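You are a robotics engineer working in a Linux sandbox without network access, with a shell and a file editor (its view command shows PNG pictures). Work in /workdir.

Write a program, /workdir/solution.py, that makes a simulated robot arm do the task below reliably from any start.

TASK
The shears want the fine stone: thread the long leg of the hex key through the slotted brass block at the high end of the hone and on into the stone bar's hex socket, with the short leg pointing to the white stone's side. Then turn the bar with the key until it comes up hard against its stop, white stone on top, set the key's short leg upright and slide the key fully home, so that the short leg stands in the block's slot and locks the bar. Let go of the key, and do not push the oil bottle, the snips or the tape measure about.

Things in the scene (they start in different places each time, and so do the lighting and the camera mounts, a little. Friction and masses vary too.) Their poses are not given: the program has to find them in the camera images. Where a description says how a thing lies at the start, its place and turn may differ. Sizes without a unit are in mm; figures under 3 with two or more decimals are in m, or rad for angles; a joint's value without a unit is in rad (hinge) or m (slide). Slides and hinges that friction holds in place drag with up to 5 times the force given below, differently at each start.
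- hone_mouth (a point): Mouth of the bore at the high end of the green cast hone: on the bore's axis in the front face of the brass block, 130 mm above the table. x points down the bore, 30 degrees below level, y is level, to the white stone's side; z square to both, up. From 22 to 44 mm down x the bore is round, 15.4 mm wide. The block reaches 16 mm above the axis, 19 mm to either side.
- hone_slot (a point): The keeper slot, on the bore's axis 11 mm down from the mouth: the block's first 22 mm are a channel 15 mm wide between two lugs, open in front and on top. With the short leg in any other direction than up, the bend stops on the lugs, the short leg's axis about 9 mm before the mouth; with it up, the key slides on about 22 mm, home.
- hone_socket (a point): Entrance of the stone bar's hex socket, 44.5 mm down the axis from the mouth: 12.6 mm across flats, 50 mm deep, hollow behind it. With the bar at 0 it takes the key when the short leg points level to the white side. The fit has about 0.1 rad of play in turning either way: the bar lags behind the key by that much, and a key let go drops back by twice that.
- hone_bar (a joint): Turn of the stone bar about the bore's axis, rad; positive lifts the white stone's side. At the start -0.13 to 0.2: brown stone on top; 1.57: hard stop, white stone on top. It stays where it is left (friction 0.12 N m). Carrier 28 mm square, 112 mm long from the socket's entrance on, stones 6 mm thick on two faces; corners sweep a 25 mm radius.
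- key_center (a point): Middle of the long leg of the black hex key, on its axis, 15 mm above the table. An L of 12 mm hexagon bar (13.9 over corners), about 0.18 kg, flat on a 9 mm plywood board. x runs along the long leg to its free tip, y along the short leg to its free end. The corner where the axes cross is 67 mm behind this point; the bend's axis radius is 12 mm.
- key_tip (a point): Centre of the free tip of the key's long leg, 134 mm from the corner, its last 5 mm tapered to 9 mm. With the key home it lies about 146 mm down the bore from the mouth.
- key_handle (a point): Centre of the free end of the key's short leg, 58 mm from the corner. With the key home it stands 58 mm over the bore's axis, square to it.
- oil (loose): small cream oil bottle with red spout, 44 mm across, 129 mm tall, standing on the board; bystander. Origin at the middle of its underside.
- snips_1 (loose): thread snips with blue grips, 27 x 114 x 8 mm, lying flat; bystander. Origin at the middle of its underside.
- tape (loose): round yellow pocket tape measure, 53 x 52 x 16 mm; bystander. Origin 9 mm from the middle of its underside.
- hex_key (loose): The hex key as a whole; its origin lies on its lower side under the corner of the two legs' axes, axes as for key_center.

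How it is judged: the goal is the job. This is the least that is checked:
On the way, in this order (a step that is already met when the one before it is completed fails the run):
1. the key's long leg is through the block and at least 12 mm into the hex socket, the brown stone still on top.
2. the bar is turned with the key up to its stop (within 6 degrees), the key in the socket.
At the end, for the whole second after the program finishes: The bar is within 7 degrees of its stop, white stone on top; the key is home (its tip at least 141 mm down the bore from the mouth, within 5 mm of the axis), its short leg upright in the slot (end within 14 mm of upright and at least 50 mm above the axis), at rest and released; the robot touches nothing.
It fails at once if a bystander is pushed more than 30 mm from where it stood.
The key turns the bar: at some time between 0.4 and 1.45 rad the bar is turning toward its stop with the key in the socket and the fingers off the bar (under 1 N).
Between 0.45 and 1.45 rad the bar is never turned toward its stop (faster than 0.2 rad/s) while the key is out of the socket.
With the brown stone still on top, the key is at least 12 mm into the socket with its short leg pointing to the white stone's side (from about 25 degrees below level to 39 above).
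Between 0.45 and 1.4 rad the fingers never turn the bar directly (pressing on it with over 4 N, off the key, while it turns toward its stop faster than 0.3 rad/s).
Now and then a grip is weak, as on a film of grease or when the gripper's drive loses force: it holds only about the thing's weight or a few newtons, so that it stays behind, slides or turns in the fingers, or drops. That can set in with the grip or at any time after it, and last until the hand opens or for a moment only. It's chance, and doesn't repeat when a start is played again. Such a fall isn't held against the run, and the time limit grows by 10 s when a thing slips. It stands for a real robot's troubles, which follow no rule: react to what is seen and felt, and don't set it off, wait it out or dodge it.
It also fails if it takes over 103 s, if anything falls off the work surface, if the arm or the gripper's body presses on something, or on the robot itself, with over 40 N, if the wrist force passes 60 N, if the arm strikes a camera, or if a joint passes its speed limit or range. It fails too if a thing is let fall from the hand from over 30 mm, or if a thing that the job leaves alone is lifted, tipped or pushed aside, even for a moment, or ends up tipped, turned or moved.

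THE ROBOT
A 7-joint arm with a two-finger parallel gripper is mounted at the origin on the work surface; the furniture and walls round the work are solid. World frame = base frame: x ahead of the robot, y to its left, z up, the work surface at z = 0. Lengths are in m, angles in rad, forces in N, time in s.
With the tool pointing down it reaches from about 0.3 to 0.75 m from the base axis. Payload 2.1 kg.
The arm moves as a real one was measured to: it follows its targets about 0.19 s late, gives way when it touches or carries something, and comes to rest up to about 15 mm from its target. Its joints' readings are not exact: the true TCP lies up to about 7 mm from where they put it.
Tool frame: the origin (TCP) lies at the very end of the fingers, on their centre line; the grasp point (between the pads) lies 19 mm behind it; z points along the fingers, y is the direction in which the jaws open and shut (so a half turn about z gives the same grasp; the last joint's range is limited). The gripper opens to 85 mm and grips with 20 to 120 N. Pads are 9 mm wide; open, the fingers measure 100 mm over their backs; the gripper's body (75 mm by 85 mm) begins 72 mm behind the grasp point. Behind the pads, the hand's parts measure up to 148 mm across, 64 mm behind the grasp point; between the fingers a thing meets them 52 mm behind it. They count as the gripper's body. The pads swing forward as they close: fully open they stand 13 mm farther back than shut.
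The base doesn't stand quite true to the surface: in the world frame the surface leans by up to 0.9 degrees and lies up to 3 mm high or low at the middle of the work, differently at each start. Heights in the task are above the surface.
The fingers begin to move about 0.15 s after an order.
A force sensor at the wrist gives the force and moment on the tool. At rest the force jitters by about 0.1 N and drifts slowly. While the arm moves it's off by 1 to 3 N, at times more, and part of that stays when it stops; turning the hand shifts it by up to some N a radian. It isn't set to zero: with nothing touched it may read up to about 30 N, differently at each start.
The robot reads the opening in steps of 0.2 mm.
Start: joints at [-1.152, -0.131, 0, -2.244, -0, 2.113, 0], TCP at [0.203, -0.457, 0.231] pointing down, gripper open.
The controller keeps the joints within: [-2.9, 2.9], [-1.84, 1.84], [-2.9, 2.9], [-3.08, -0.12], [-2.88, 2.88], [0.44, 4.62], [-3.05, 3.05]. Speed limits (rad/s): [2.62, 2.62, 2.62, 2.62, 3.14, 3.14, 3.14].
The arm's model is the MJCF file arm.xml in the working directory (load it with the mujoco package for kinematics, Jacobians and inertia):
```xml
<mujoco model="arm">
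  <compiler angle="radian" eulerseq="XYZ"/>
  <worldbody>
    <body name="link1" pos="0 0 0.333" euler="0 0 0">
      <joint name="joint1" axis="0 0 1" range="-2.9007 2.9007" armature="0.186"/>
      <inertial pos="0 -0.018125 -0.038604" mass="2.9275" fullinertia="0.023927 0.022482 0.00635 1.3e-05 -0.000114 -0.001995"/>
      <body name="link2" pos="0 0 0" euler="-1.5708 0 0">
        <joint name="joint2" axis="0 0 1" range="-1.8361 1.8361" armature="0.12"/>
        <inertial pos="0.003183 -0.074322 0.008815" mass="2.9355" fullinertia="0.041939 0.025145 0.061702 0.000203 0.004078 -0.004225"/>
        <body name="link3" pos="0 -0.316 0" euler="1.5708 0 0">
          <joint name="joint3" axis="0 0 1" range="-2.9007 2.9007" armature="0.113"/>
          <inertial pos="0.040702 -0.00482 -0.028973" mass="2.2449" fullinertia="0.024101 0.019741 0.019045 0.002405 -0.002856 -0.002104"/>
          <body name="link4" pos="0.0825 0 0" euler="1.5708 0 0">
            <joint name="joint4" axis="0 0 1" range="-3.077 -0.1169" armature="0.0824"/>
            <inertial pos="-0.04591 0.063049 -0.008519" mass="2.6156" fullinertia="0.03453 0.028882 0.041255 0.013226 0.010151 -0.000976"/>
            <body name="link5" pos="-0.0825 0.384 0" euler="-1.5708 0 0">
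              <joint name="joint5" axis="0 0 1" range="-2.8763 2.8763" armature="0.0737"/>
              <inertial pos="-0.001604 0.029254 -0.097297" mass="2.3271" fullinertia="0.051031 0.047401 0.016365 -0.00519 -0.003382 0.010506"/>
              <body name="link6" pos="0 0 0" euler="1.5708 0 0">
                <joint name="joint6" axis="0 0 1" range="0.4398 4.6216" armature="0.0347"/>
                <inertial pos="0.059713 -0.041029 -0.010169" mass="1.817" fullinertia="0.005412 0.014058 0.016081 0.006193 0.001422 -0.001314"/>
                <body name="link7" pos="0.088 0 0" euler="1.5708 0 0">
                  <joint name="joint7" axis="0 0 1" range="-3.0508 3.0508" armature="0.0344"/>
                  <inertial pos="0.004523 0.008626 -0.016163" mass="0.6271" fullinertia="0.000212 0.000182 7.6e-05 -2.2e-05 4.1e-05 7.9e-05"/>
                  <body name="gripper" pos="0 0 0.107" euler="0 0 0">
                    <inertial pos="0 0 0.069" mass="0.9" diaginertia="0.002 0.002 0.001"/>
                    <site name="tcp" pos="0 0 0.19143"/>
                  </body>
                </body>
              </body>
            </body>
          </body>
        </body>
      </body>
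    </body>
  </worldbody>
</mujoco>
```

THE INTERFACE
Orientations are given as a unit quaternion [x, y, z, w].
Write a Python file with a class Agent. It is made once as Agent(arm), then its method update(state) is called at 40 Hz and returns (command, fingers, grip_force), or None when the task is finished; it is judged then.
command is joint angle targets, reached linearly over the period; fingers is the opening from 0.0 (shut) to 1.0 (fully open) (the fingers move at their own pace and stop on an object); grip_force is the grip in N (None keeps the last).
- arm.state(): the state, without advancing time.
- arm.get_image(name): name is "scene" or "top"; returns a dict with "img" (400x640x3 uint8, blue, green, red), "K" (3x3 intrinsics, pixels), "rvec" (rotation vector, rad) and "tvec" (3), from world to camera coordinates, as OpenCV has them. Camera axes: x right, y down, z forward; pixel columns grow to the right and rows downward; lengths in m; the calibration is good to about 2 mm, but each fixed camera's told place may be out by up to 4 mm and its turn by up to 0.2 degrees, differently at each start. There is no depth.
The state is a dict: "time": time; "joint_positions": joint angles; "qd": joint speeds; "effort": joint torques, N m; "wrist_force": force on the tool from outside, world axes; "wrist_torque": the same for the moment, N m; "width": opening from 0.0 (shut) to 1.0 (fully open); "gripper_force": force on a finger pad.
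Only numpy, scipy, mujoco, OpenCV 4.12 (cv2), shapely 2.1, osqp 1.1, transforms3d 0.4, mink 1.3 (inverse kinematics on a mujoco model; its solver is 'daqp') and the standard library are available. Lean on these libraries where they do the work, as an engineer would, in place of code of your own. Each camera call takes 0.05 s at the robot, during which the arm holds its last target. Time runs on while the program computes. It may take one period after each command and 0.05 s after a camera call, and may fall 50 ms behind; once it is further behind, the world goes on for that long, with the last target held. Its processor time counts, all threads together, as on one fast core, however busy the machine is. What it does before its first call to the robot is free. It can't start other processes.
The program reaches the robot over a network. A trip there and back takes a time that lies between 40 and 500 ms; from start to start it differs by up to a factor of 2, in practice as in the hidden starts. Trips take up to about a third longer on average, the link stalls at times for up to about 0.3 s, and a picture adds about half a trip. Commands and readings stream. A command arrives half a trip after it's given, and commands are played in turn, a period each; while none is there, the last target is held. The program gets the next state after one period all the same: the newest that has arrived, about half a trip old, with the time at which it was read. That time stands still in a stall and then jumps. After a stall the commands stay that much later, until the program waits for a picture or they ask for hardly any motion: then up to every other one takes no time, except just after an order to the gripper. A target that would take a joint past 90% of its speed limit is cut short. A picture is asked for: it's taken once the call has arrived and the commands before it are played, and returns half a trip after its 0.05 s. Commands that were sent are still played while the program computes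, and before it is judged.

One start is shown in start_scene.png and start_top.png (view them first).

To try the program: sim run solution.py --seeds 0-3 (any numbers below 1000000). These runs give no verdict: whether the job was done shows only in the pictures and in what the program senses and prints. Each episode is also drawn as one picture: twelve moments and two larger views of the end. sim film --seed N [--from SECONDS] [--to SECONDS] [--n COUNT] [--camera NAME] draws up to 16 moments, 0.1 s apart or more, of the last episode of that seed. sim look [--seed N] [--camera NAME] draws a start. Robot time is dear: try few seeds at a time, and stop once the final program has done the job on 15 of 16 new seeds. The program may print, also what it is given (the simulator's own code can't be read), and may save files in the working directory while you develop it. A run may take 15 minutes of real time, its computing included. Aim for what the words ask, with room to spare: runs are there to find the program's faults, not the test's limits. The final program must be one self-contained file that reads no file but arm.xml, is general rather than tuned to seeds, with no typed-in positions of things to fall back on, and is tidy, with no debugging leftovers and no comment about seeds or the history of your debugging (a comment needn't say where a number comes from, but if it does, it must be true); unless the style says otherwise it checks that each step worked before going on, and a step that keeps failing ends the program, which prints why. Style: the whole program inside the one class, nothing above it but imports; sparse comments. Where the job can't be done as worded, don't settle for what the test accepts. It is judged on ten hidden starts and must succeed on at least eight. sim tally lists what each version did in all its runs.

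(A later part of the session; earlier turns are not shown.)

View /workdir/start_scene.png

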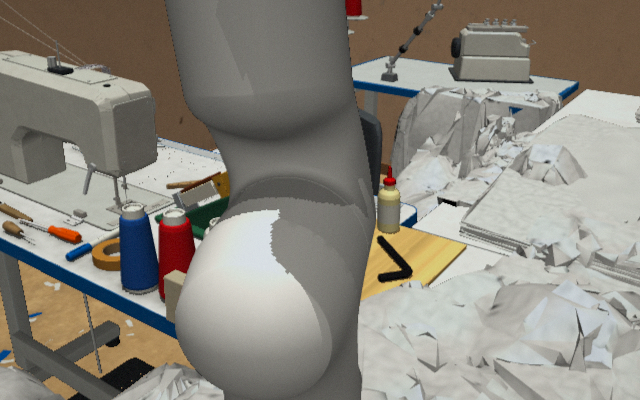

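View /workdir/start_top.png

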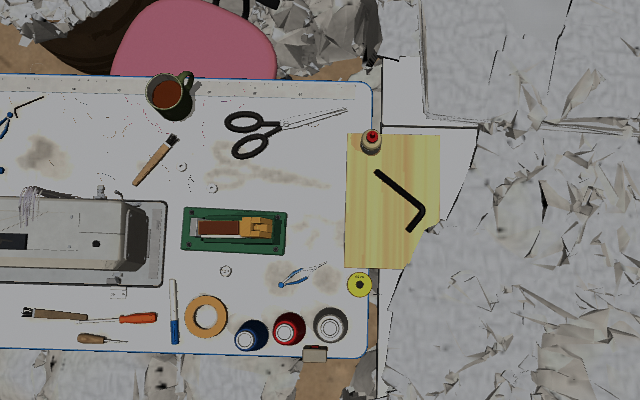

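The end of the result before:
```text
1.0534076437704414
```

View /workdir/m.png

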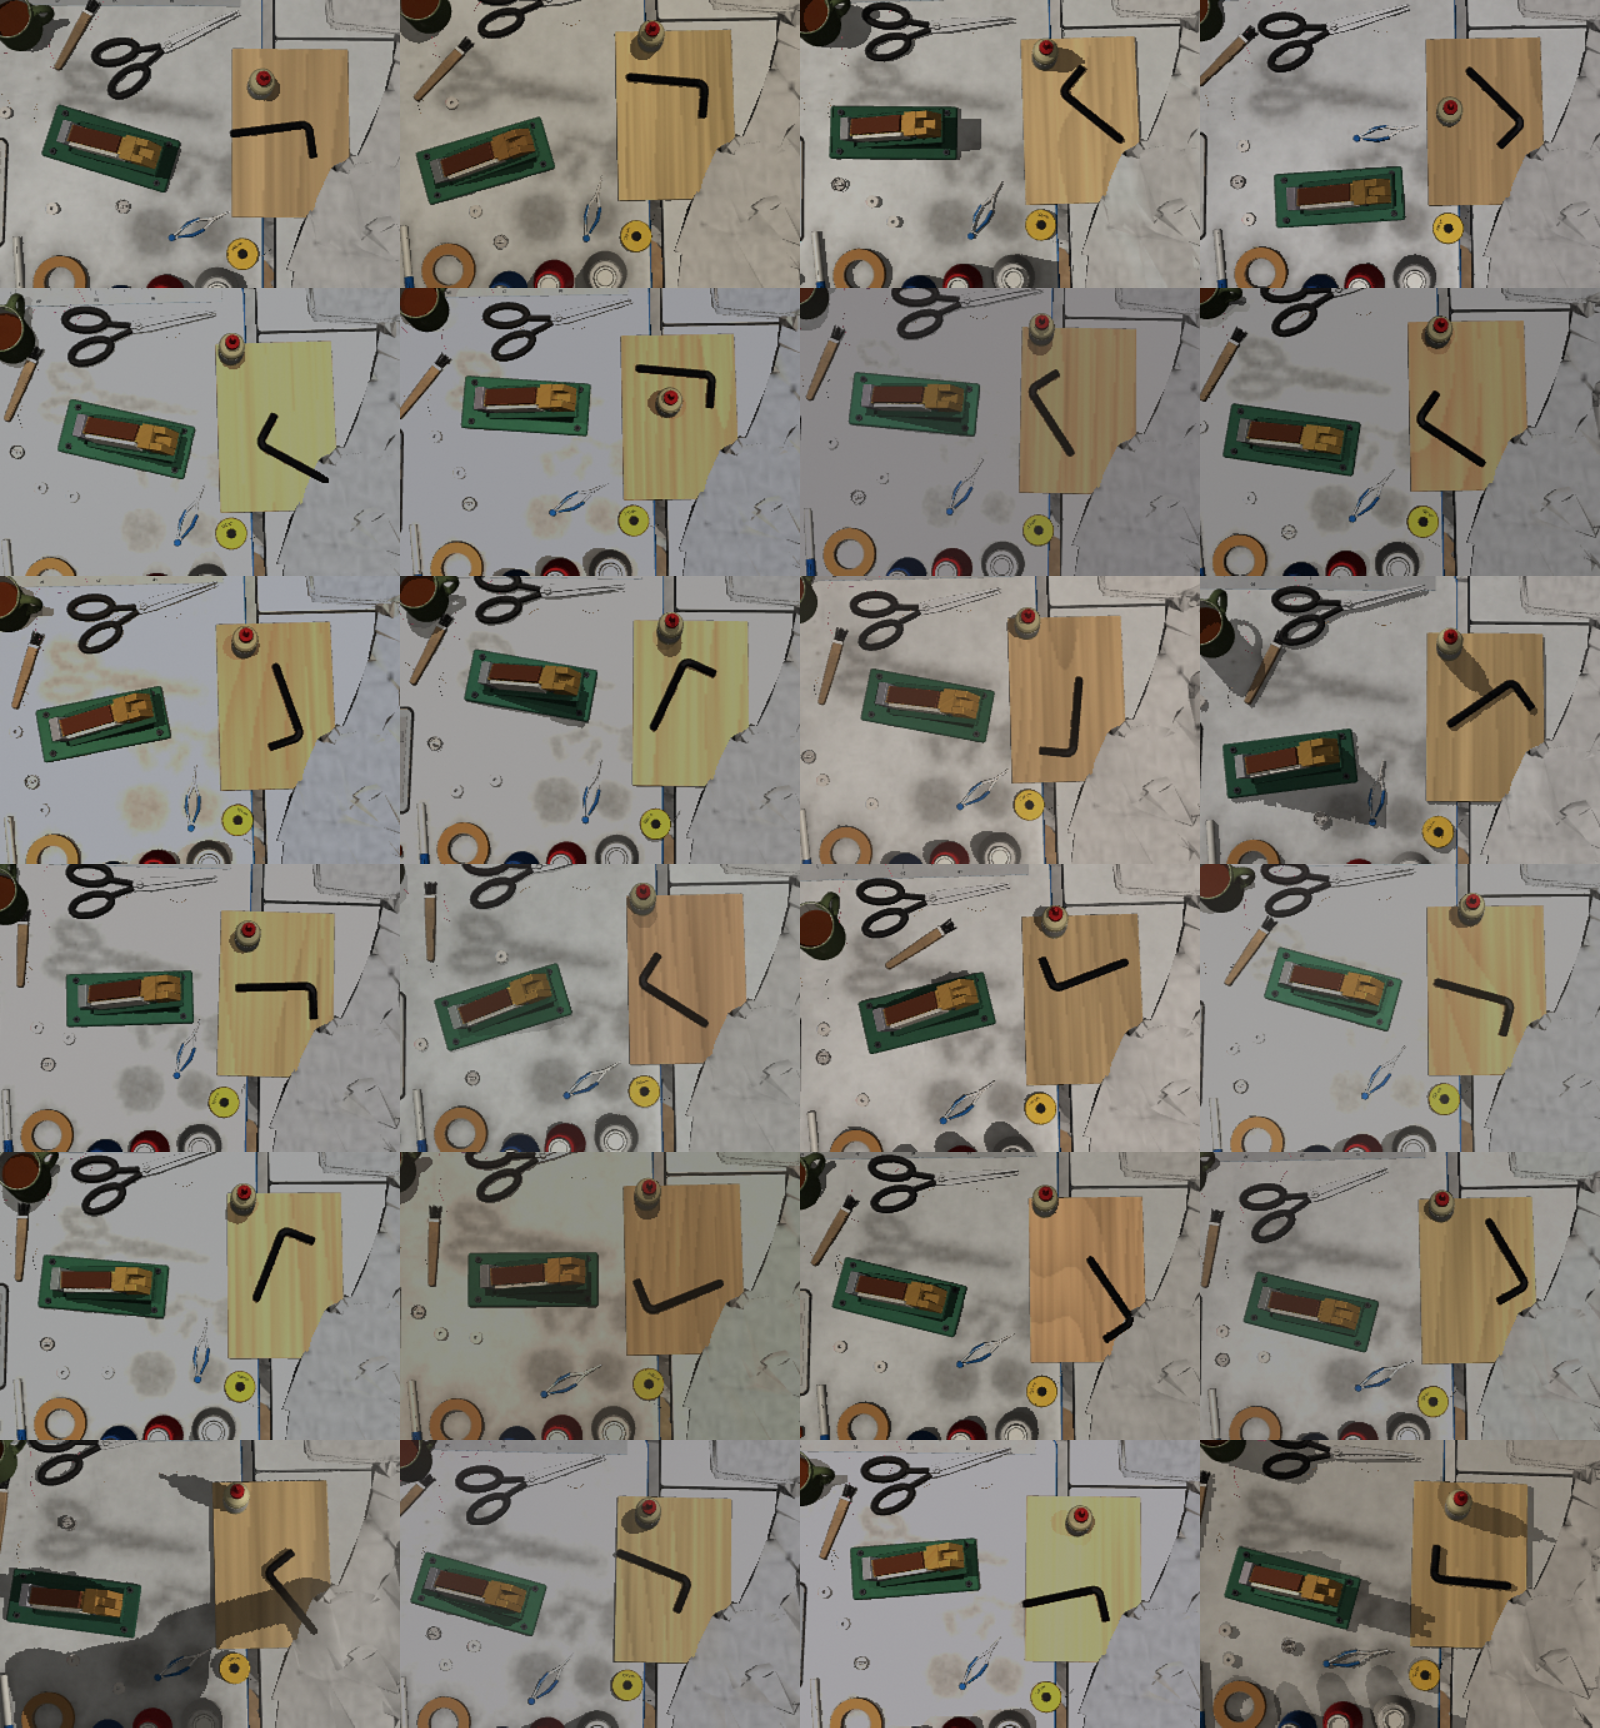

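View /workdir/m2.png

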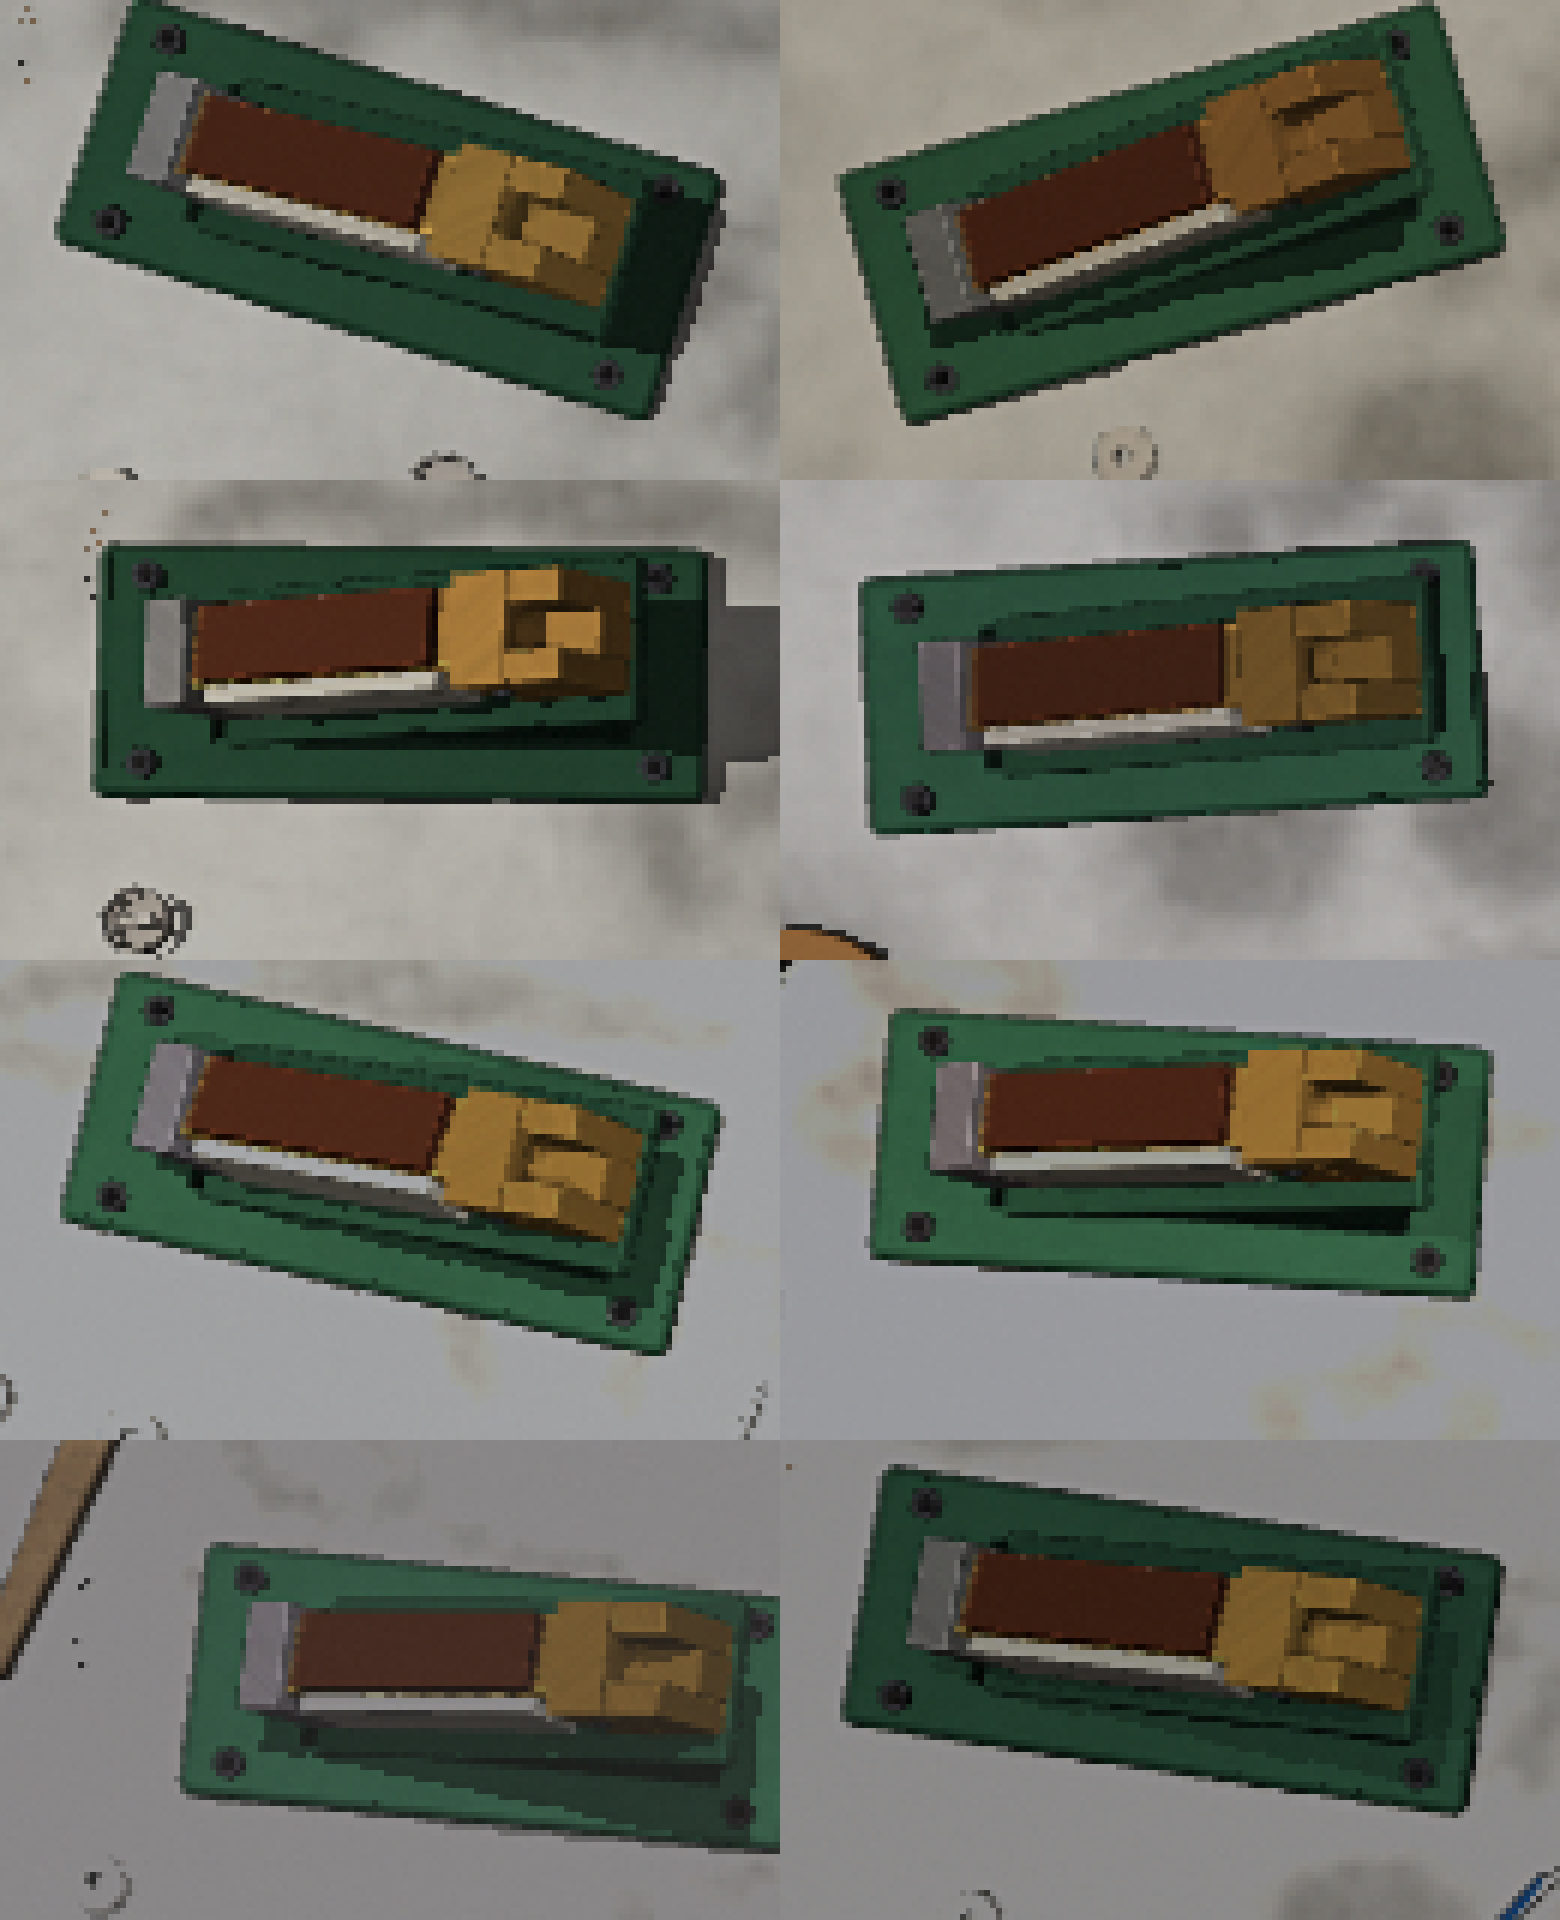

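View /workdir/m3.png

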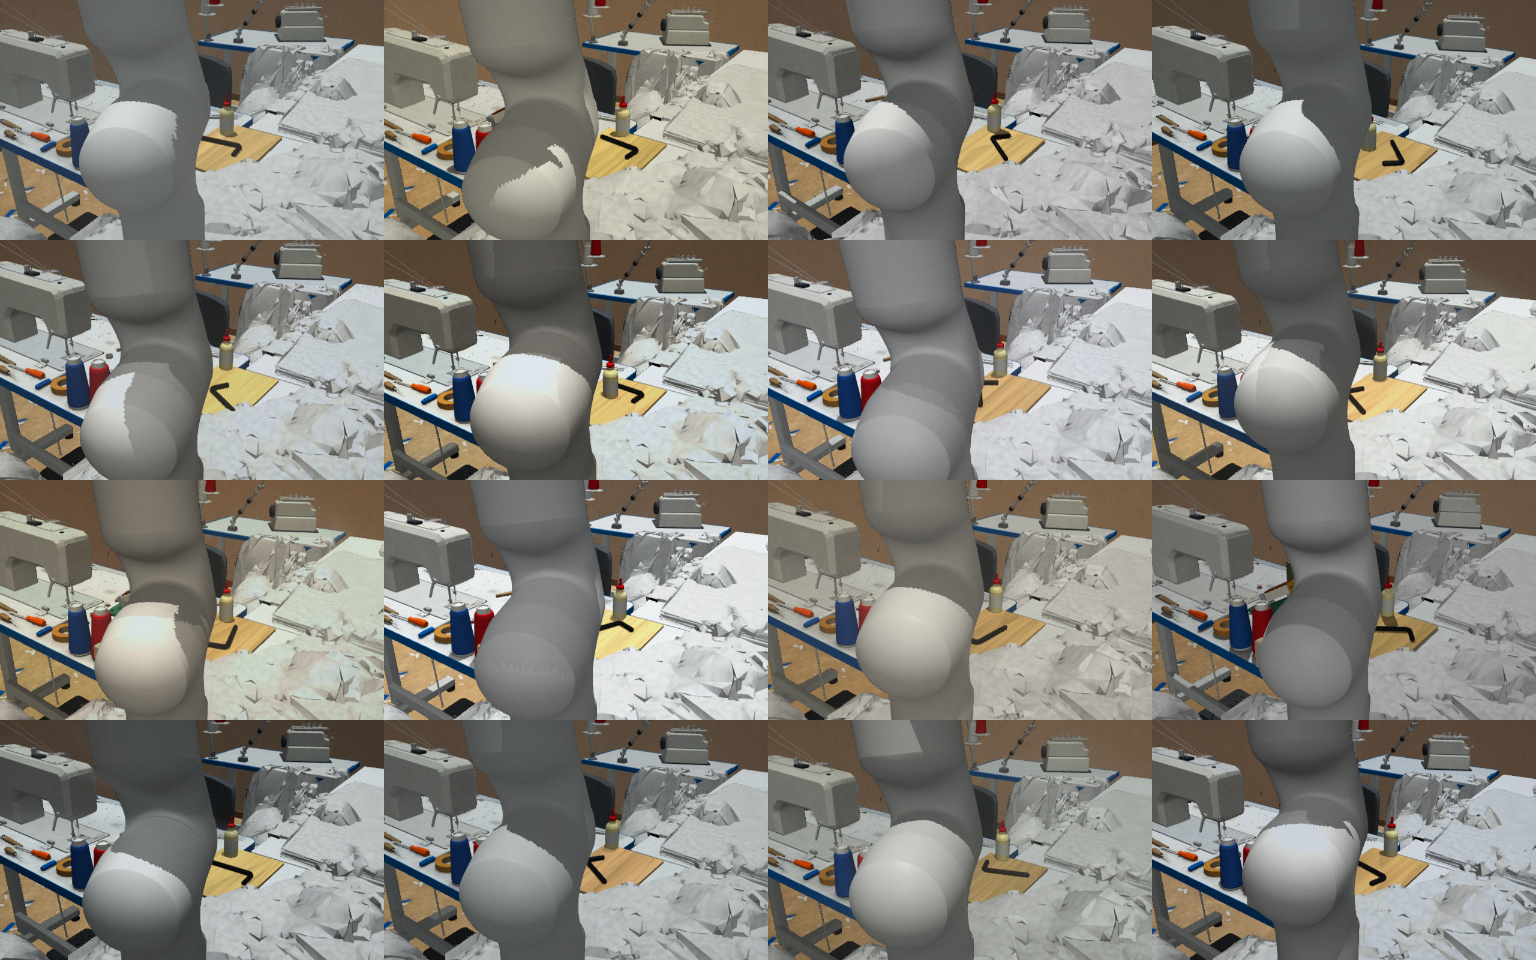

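```bash
cd /workdir; cat > ident.py <<'E'
import numpy as np, pickle, mujoco, mink
from scipy.spatial.transform import Rotation as Ro
class Agent:
    def __init__(s,arm):
        s.arm=arm; s.g=s.run(); s.log=[]; s.im=[]
        s.m=mujoco.MjModel.from_xml_path('arm.xml'); s.c=mink.Configuration(s.m)
        s.t=mink.FrameTask('tcp','site',1.,.3); s.p=mink.PostureTask(s.m,.003); s.p.set_target(np.array([.4,.2,0,-2,0,2.2,0]))
        s.w=1.;s.tag=0
    def ik(s,p,R,q,n=3):
        s.c.update(q); s.t.set_target(mink.SE3.from_rotation_and_translation(mink.SO3.from_matrix(R),np.array(p)))
        for i in range(n): s.c.integrate_inplace(mink.solve_ik(s.c,[s.t,s.p],1.,'daqp',1e-4),1.)
        return s.c.q.copy()
    def update(s,st):
        s.st=st; q=next(s.g,None)
        if q is None:
            pickle.dump((s.log,s.im),open('d/ident%d.pkl'%int(abs(s.im[0][0]['tvec'][0])*1e7),'wb')); return None
        s.log.append((q.copy(),st,s.tag,s.w)); s.q=q
        return q,s.w,100
    def go(s,qb,T,H=.8):
        qa=s.q.copy()
        for i in range(int((T+H)*40)):
            u=min(1,i/40/T);u=u**3*(10-15*u+6*u*u); yield qa+(qb-qa)*u
    def run(s):
        s.q=np.array(s.st['joint_positions'])
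        R=Ro.from_euler('xyz',[np.pi,0,np.pi/2]).as_matrix(); R=Ro.from_rotvec([.4,0,0]).as_matrix()@R
        p=np.array([.5,.33,.25]); q=s.ik(p,R,np.array([.4,.2,0,-2,0,2.2,0]),60); print(q)
        yield from s.go(q,3.)
        s.im.append((s.arm.get_image('top'),s.st)); s.w=0.14; s.tag=1
        for ax in range(3):
            for i in range(140):
                d=np.zeros(3); d[ax]=.025*(1-abs(min(i,120)-60)/60)
                yield s.ik(p+d,R,s.q)
        s.im.append((s.arm.get_image('top'),s.st)); s.tag=2; s.w=.4
        for k in range(2):
            yield from s.go(q+.1*np.array([1,-1,1,1,1,1,1])*(1-k),1.2)
        s.im.append((s.arm.get_image('top'),s.st)); s.tag=3
        for i in range(80): yield q+.012*np.sin(i*2*np.pi/8)*(i<60)
        s.tag=4;s.w=0
        R=Ro.from_euler('xyz',[np.pi,0,np.pi/2]).as_matrix();p=np.array([.55,.36,.04])
        yield from s.go(s.ik(p+[0,0,.15],R,s.q,40),1.2,0)
        yield from s.go(s.ik(p,R,s.q,40),1.5)
        f0=s.st['wrist_force'].copy(); s.tag=5
        for i in range(250):
            p[2]-=.0004
            yield s.ik(p,R,s.q)
            if np.linalg.norm(s.st['wrist_force']-f0)>15: break
        for i in range(30): yield s.q
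        s.tag=6
        for i in range(90):
            p[2]+=.0005
            yield s.ik(p,R,s.q)
E
sim run ident.py --seeds 1-2
cat > plot.py <<'E'
import numpy as np,cv2
def plot(panels,fn='m.png',W=1500,H=170):
    out=[]
    C=[(200,0,0),(0,150,0),(0,0,220),(150,150,0),(150,0,150),(0,150,220),(0,0,0)]
    for name,t,Y in panels:
        t=np.array(t);Y=np.array(Y,float).reshape(len(t),-1); im=np.full((H,W,3),255,np.uint8); lo,hi=np.nanmin(Y),np.nanmax(Y)+1e-9
        fx=lambda t_:50+(t_-t[0])/(t[-1]-t[0])*(W-60); fy=lambda y:H-15-(y-lo)/(hi-lo)*(H-25)
        for k in range(int(t[0])+1,int(t[-1])+1):
            cv2.line(im,(int(fx(k)),0),(int(fx(k)),H),(230,)*3); 
            if t[-1]-t[0]<40 or k%2==0: cv2.putText(im,str(k),(int(fx(k)),H-2),0,.35,(0,0,0))
        for y in list(np.linspace(lo,hi,5)): cv2.line(im,(50,int(fy(y))),(W,int(fy(y))),(230,)*3); cv2.putText(im,'%.3g'%y,(0,int(fy(y))+4),0,.35,(0,0,0))
        if lo<0<hi: cv2.line(im,(50,int(fy(0))),(W,int(fy(0))),(160,)*3)
        for j in range(Y.shape[1]): cv2.polylines(im,[np.c_[fx(t),fy(np.nan_to_num(Y[:,j]))].astype(np.int32)],False,C[j%7],1,cv2.LINE_AA)
        cv2.putText(im,name,(60,14),0,.5,(0,0,0)); out.append(im)
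    cv2.imwrite(fn,np.vstack(out))
E
cat > an1.py <<'E'
import pickle,glob,mujoco,numpy as np,cv2
from plot import plot
m=mujoco.MjModel.from_xml_path('arm.xml');d=mujoco.MjData(m)
def fk(q):
    d.qpos[:]=q;mujoco.mj_forward(m,d);return d.site_xpos[0].copy(),d.qfrc_bias.copy()
for k,f in enumerate(sorted(glob.glob('d/ident*'))):
    L,im=pickle.load(open(f,'rb'))
    qc=np.array([l[0] for l in L]);g=lambda n:np.array([l[1][n] for l in L]);q=g('joint_positions');t=np.arange(len(L))/40
    pc=np.array([fk(x)[0] for x in qc]);p=np.array([fk(x)[0] for x in q]);G=np.array([fk(x)[1] for x in q])
    s=slice(140,None)
    plot([('pc',t[s],np.clip(np.c_[pc,p][s]-np.r_[pc[150],pc[150]],-.03,.04)*1e3),('perr',t[s],np.clip((p-pc)[s]*1e3,-30,30)),('qerr',t[s],np.clip((qc-q)[s],-.05,.05)),('tau',t[s],np.clip((g('effort')-G)[s],-4,4)),('F',t[s],(g('wrist_force')-g('wrist_force')[0])[s]),('T',t[s],(g('wrist_torque')-g('wrist_torque')[0])[s]),('w',t[s],np.c_[g('width'),[l[3] for l in L],g('gripper_force')/100][s]),('dt',t[s],(g('time')-t)[s])],f'm{k}.png',H=200)
cv2.imwrite('m2.png',np.vstack([cv2.resize(i[0]['img'][120:380,200:640],None,fx=2,fy=2) for i in im]))
E
python an1.py
```

View /workdir/m0.png

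View /workdir/m2.png

```text
seed 1: ran (32.93 s)
  peaks (forces smoothed over 0.04 s; joint_speed as a share of its limit): {'wrist_N': 17.92, 'joint_speed': 0.36}
  printed:
    [ 0.40946607  0.0172052   0.04006111 -2.09925433  0.46360763  2.24304196
     -1.39014508]
seed 2: ran (33.32 s)
  peaks (forces smoothed over 0.04 s; joint_speed as a share of its limit): {'wrist_N': 18.85, 'joint_speed': 0.37}
  printed:
    [ 0.40946607  0.0172052   0.04006111 -2.09925433  0.46360763  2.24304196
     -1.39014508]
seed 1 drawn, picture: /workdir/pics/film_27_1.png
seed 2 drawn, picture: /workdir/pics/film_27_2.png
2 run
```

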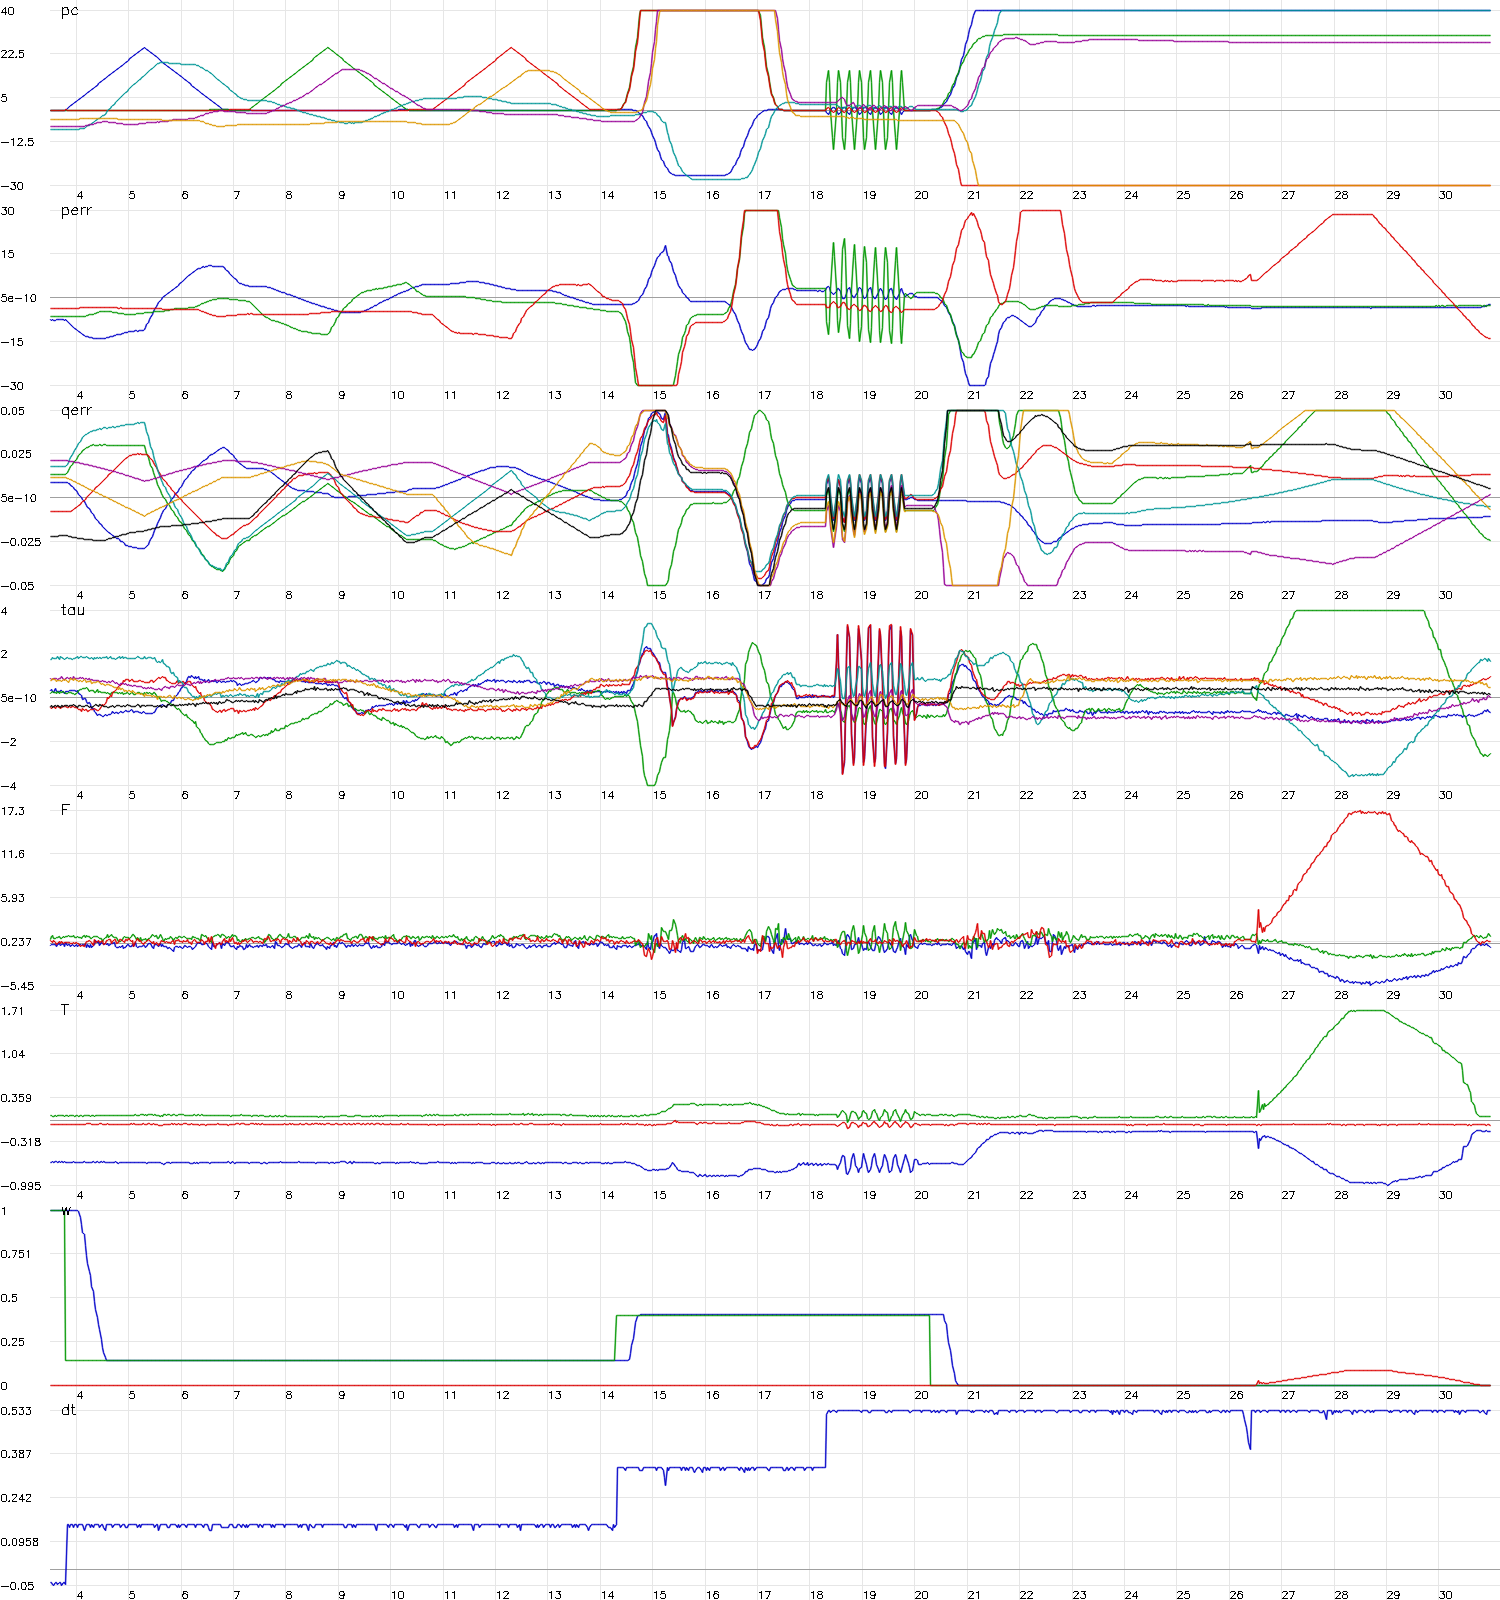

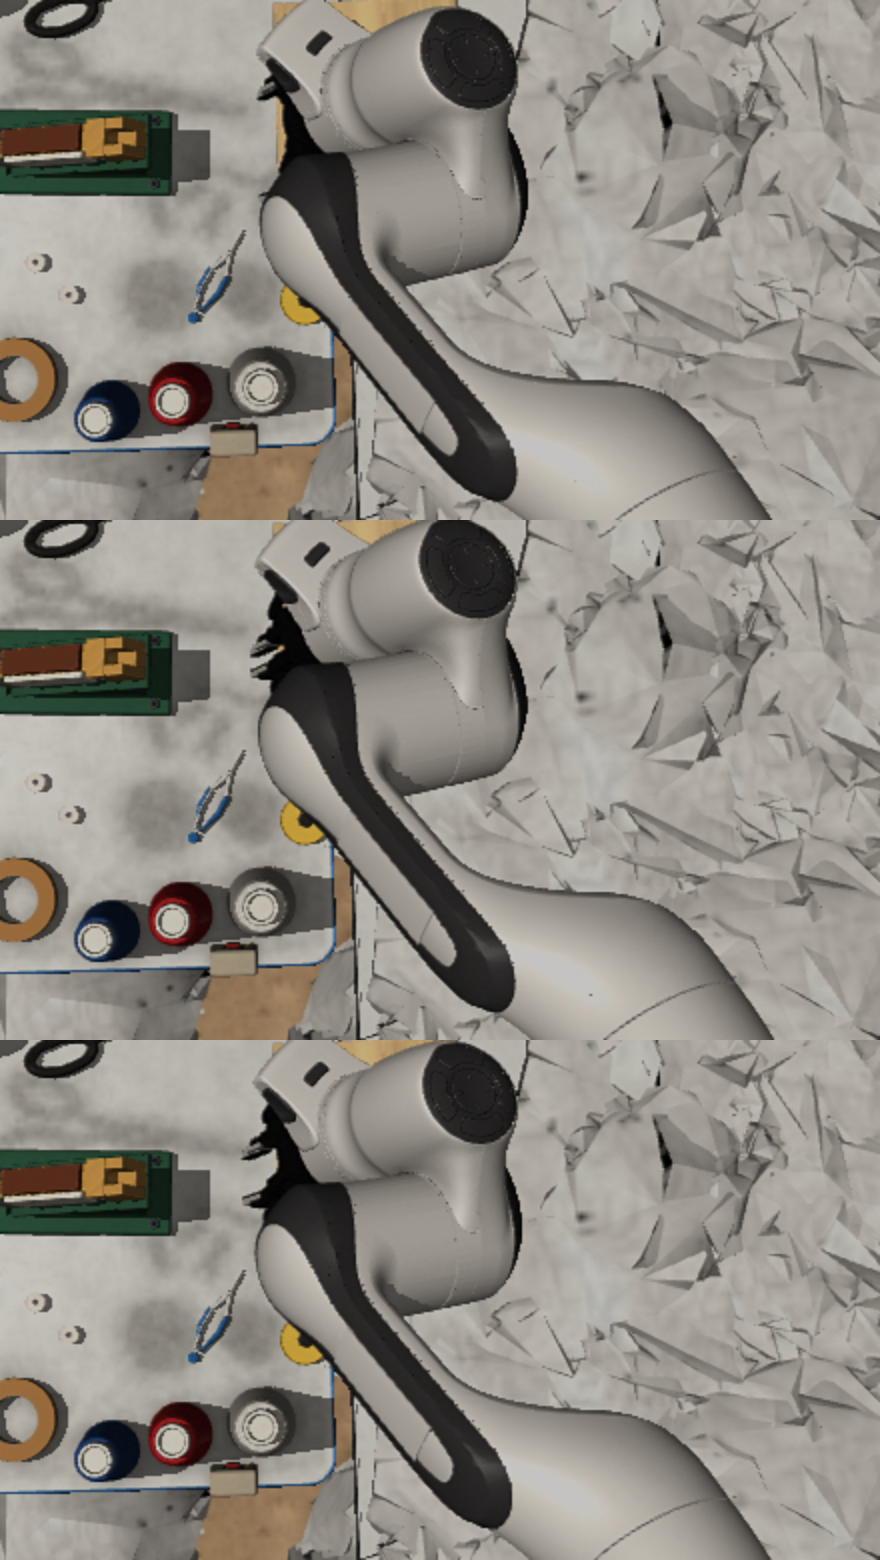

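```bash
cd /workdir; cat > an2.py <<'E'
import pickle,glob,mujoco,numpy as np,cv2
from plot import plot
np.set_printoptions(precision=3,suppress=True,linewidth=150)
m=mujoco.MjModel.from_xml_path('arm.xml');d=mujoco.MjData(m)
def fk(q,off):
    d.qpos[:]=q;mujoco.mj_forward(m,d);J=np.zeros((6,7));p=d.site_xpos[0]-off*d.site_xmat[0].reshape(3,3)[:,2];mujoco.mj_jac(m,d,J[:3],J[3:],p,m.site_bodyid[0]);return J,d.qfrc_bias.copy()
for k,f in enumerate(sorted(glob.glob('d/ident*'))):
    L,im=pickle.load(open(f,'rb'))
    qc=np.array([l[0] for l in L]);g=lambda n:np.array([l[1][n] for l in L]);q=g('joint_positions');t=np.arange(len(L))/40;qd=g('qd')
    best=[]
    for off in(0,.1,.19143):
      JG=[fk(x,off) for x in q];J=np.array([a for a,b in JG]);G=np.array([b for a,b in JG]);tau=g('effort')-G
      for D in np.arange(3,10,.5):
        e=np.array([np.interp(t-D/40,t,qc[:,j]) for j in range(7)]).T-q
        A=[]
        for v in(e,-qd):
            A+=[v*np.eye(7)[j] for j in range(7)]
            A+=[np.einsum('nij,nik,nk->nj',J[:,s],J[:,s],v) for s in(slice(0,3),slice(3,6))]
        A+=[G]+[0*e+np.eye(7)[j] for j in range(7)]
        ok=((t>4.2)&(t<14))|((t>14.8)&(t<18))|(t>20.5)
        A=np.array(A)[:,ok].reshape(len(A),-1).T;b=tau[ok].ravel();x=np.linalg.lstsq(A,b,rcond=None)[0];best.append((np.std(A@x-b),off,D,x))
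    best.sort(key=lambda a:a[0]);print([b[:3] for b in best[:4]]);x=best[0][3];print(x[:9],x[9:18],x[18:],sep='\n')
    for j in range(7):
        o=(t<26)&((t<18)|(t>20.5))
        print(j,[np.round(np.median(tau[o&(qd[:,j]>a)&(qd[:,j]<b),j]),2) for a,b in((-.3,-.1),(-.1,-.03),(-.03,-.008),(-.008,-.003),(.003,.008),(.008,.03),(.03,.1),(.1,.3))])
    if k==0: plot([(str(j),t[140:],np.c_[np.clip(tau[:,j],-2.5,2.5),np.clip(qd[:,j]*30,-2,2)][140:]) for j in range(7)])
    print(fk(q[-60],0) and d.site_xpos[0])
E
python an2.py 2>/dev/null
```

View /workdir/m.png

```text
[(np.float64(0.126568394009762), 0.19143, np.float64(7.5)), (np.float64(0.1286018114590518), 0.19143, np.float64(7.0)), (np.float64(0.138594504667189), 0.19143, np.float64(8.0)), (np.float64(0.14467252147431844), 0.19143, np.float64(6.5))]
[ 44.944  30.473  47.316  25.112  34.16   24.358   9.813 380.989  16.195]
[ 6.914  7.465  6.327  5.95   3.804  2.708  1.322 34.101  2.053]
[ 0.012 -0.194  0.767 -0.187 -0.219 -0.016 -0.061 -0.006]
0 [np.float64(-0.74), np.float64(-0.66), np.float64(-0.67), np.float64(-0.68), np.float64(0.78), np.float64(0.74), np.float64(0.72), np.float64(1.13)]
1 [np.float64(-2.34), np.float64(-1.86), np.float64(-1.86), np.float64(-2.02), np.float64(0.05), np.float64(0.23), np.float64(0.04), np.float64(0.1)]
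2 [np.float64(-0.87), np.float64(-0.51), np.float64(-0.57), np.float64(-0.57), np.float64(0.82), np.float64(0.78), np.float64(0.98), np.float64(1.03)]
3 [np.float64(-0.27), np.float64(0.13), np.float64(0.08), np.float64(0.02), np.float64(1.76), np.float64(1.77), np.float64(1.63), np.float64(2.12)]
4 [np.float64(-0.9), np.float64(-0.9), np.float64(-0.9), np.float64(-0.9), np.float64(0.88), np.float64(0.88), np.float64(0.9), np.float64(0.9)]
5 [np.float64(-0.44), np.float64(-0.39), np.float64(-0.4), np.float64(-0.44), np.float64(0.81), np.float64(0.79), np.float64(0.73), np.float64(0.85)]
6 [np.float64(-0.39), np.float64(-0.4), np.float64(-0.39), np.float64(-0.39), np.float64(0.39), np.float64(0.39), np.float64(0.39), np.float64(0.38)]
[0.546 0.357 0.001]
[(np.float64(0.4015996535080225), 0.19143, np.float64(9.0)), (np.float64(0.4021393602412924), 0.19143, np.float64(9.5)), (np.float64(0.40401421266757825), 0.19143, np.float64(8.5)), (np.float64(0.40998582095622543), 0.19143, np.float64(8.0))]
[ 51.86   52.076  35.599  10.399  38.965  27.285  18.345 277.271  -6.478]
[13.407  8.663  6.09   2.017  3.283  1.688  1.914 26.81  -0.401]
[-0.024 -0.152 -1.351 -0.021  0.777  0.164  0.196 -0.002]
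0 [np.float64(-0.82), np.float64(-0.75), np.float64(-0.77), np.float64(-0.77), np.float64(0.68), np.float64(0.64), np.float64(0.62), np.float64(0.7)]
1 [np.float64(-2.18), np.float64(-2.36), np.float64(-2.37), np.float64(-2.55), np.float64(0.08), np.float64(-0.04), np.float64(-0.29), np.float64(-0.13)]
2 [np.float64(-0.87), np.float64(-1.24), np.float64(-0.66), np.float64(-0.63), np.float64(0.71), np.float64(0.68), np.float64(1.35), np.float64(0.71)]
3 [np.float64(-0.42), np.float64(-0.01), np.float64(-0.06), np.float64(-0.13), np.float64(1.67), np.float64(1.65), np.float64(1.57), np.float64(1.91)]
4 [np.float64(-0.9), np.float64(-0.91), np.float64(-0.93), np.float64(-0.93), np.float64(0.89), np.float64(0.86), np.float64(0.89), np.float64(0.89)]
5 [np.float64(-0.49), np.float64(-0.43), np.float64(-0.45), np.float64(-0.45), np.float64(0.77), np.float64(0.75), np.float64(0.71), np.float64(0.82)]
6 [np.float64(-0.39), np.float64(-0.4), np.float64(-0.4), np.float64(-0.39), np.float64(0.4), np.float64(0.4), np.float64(0.4), np.float64(0.39)]
[0.547 0.357 0.002]
```

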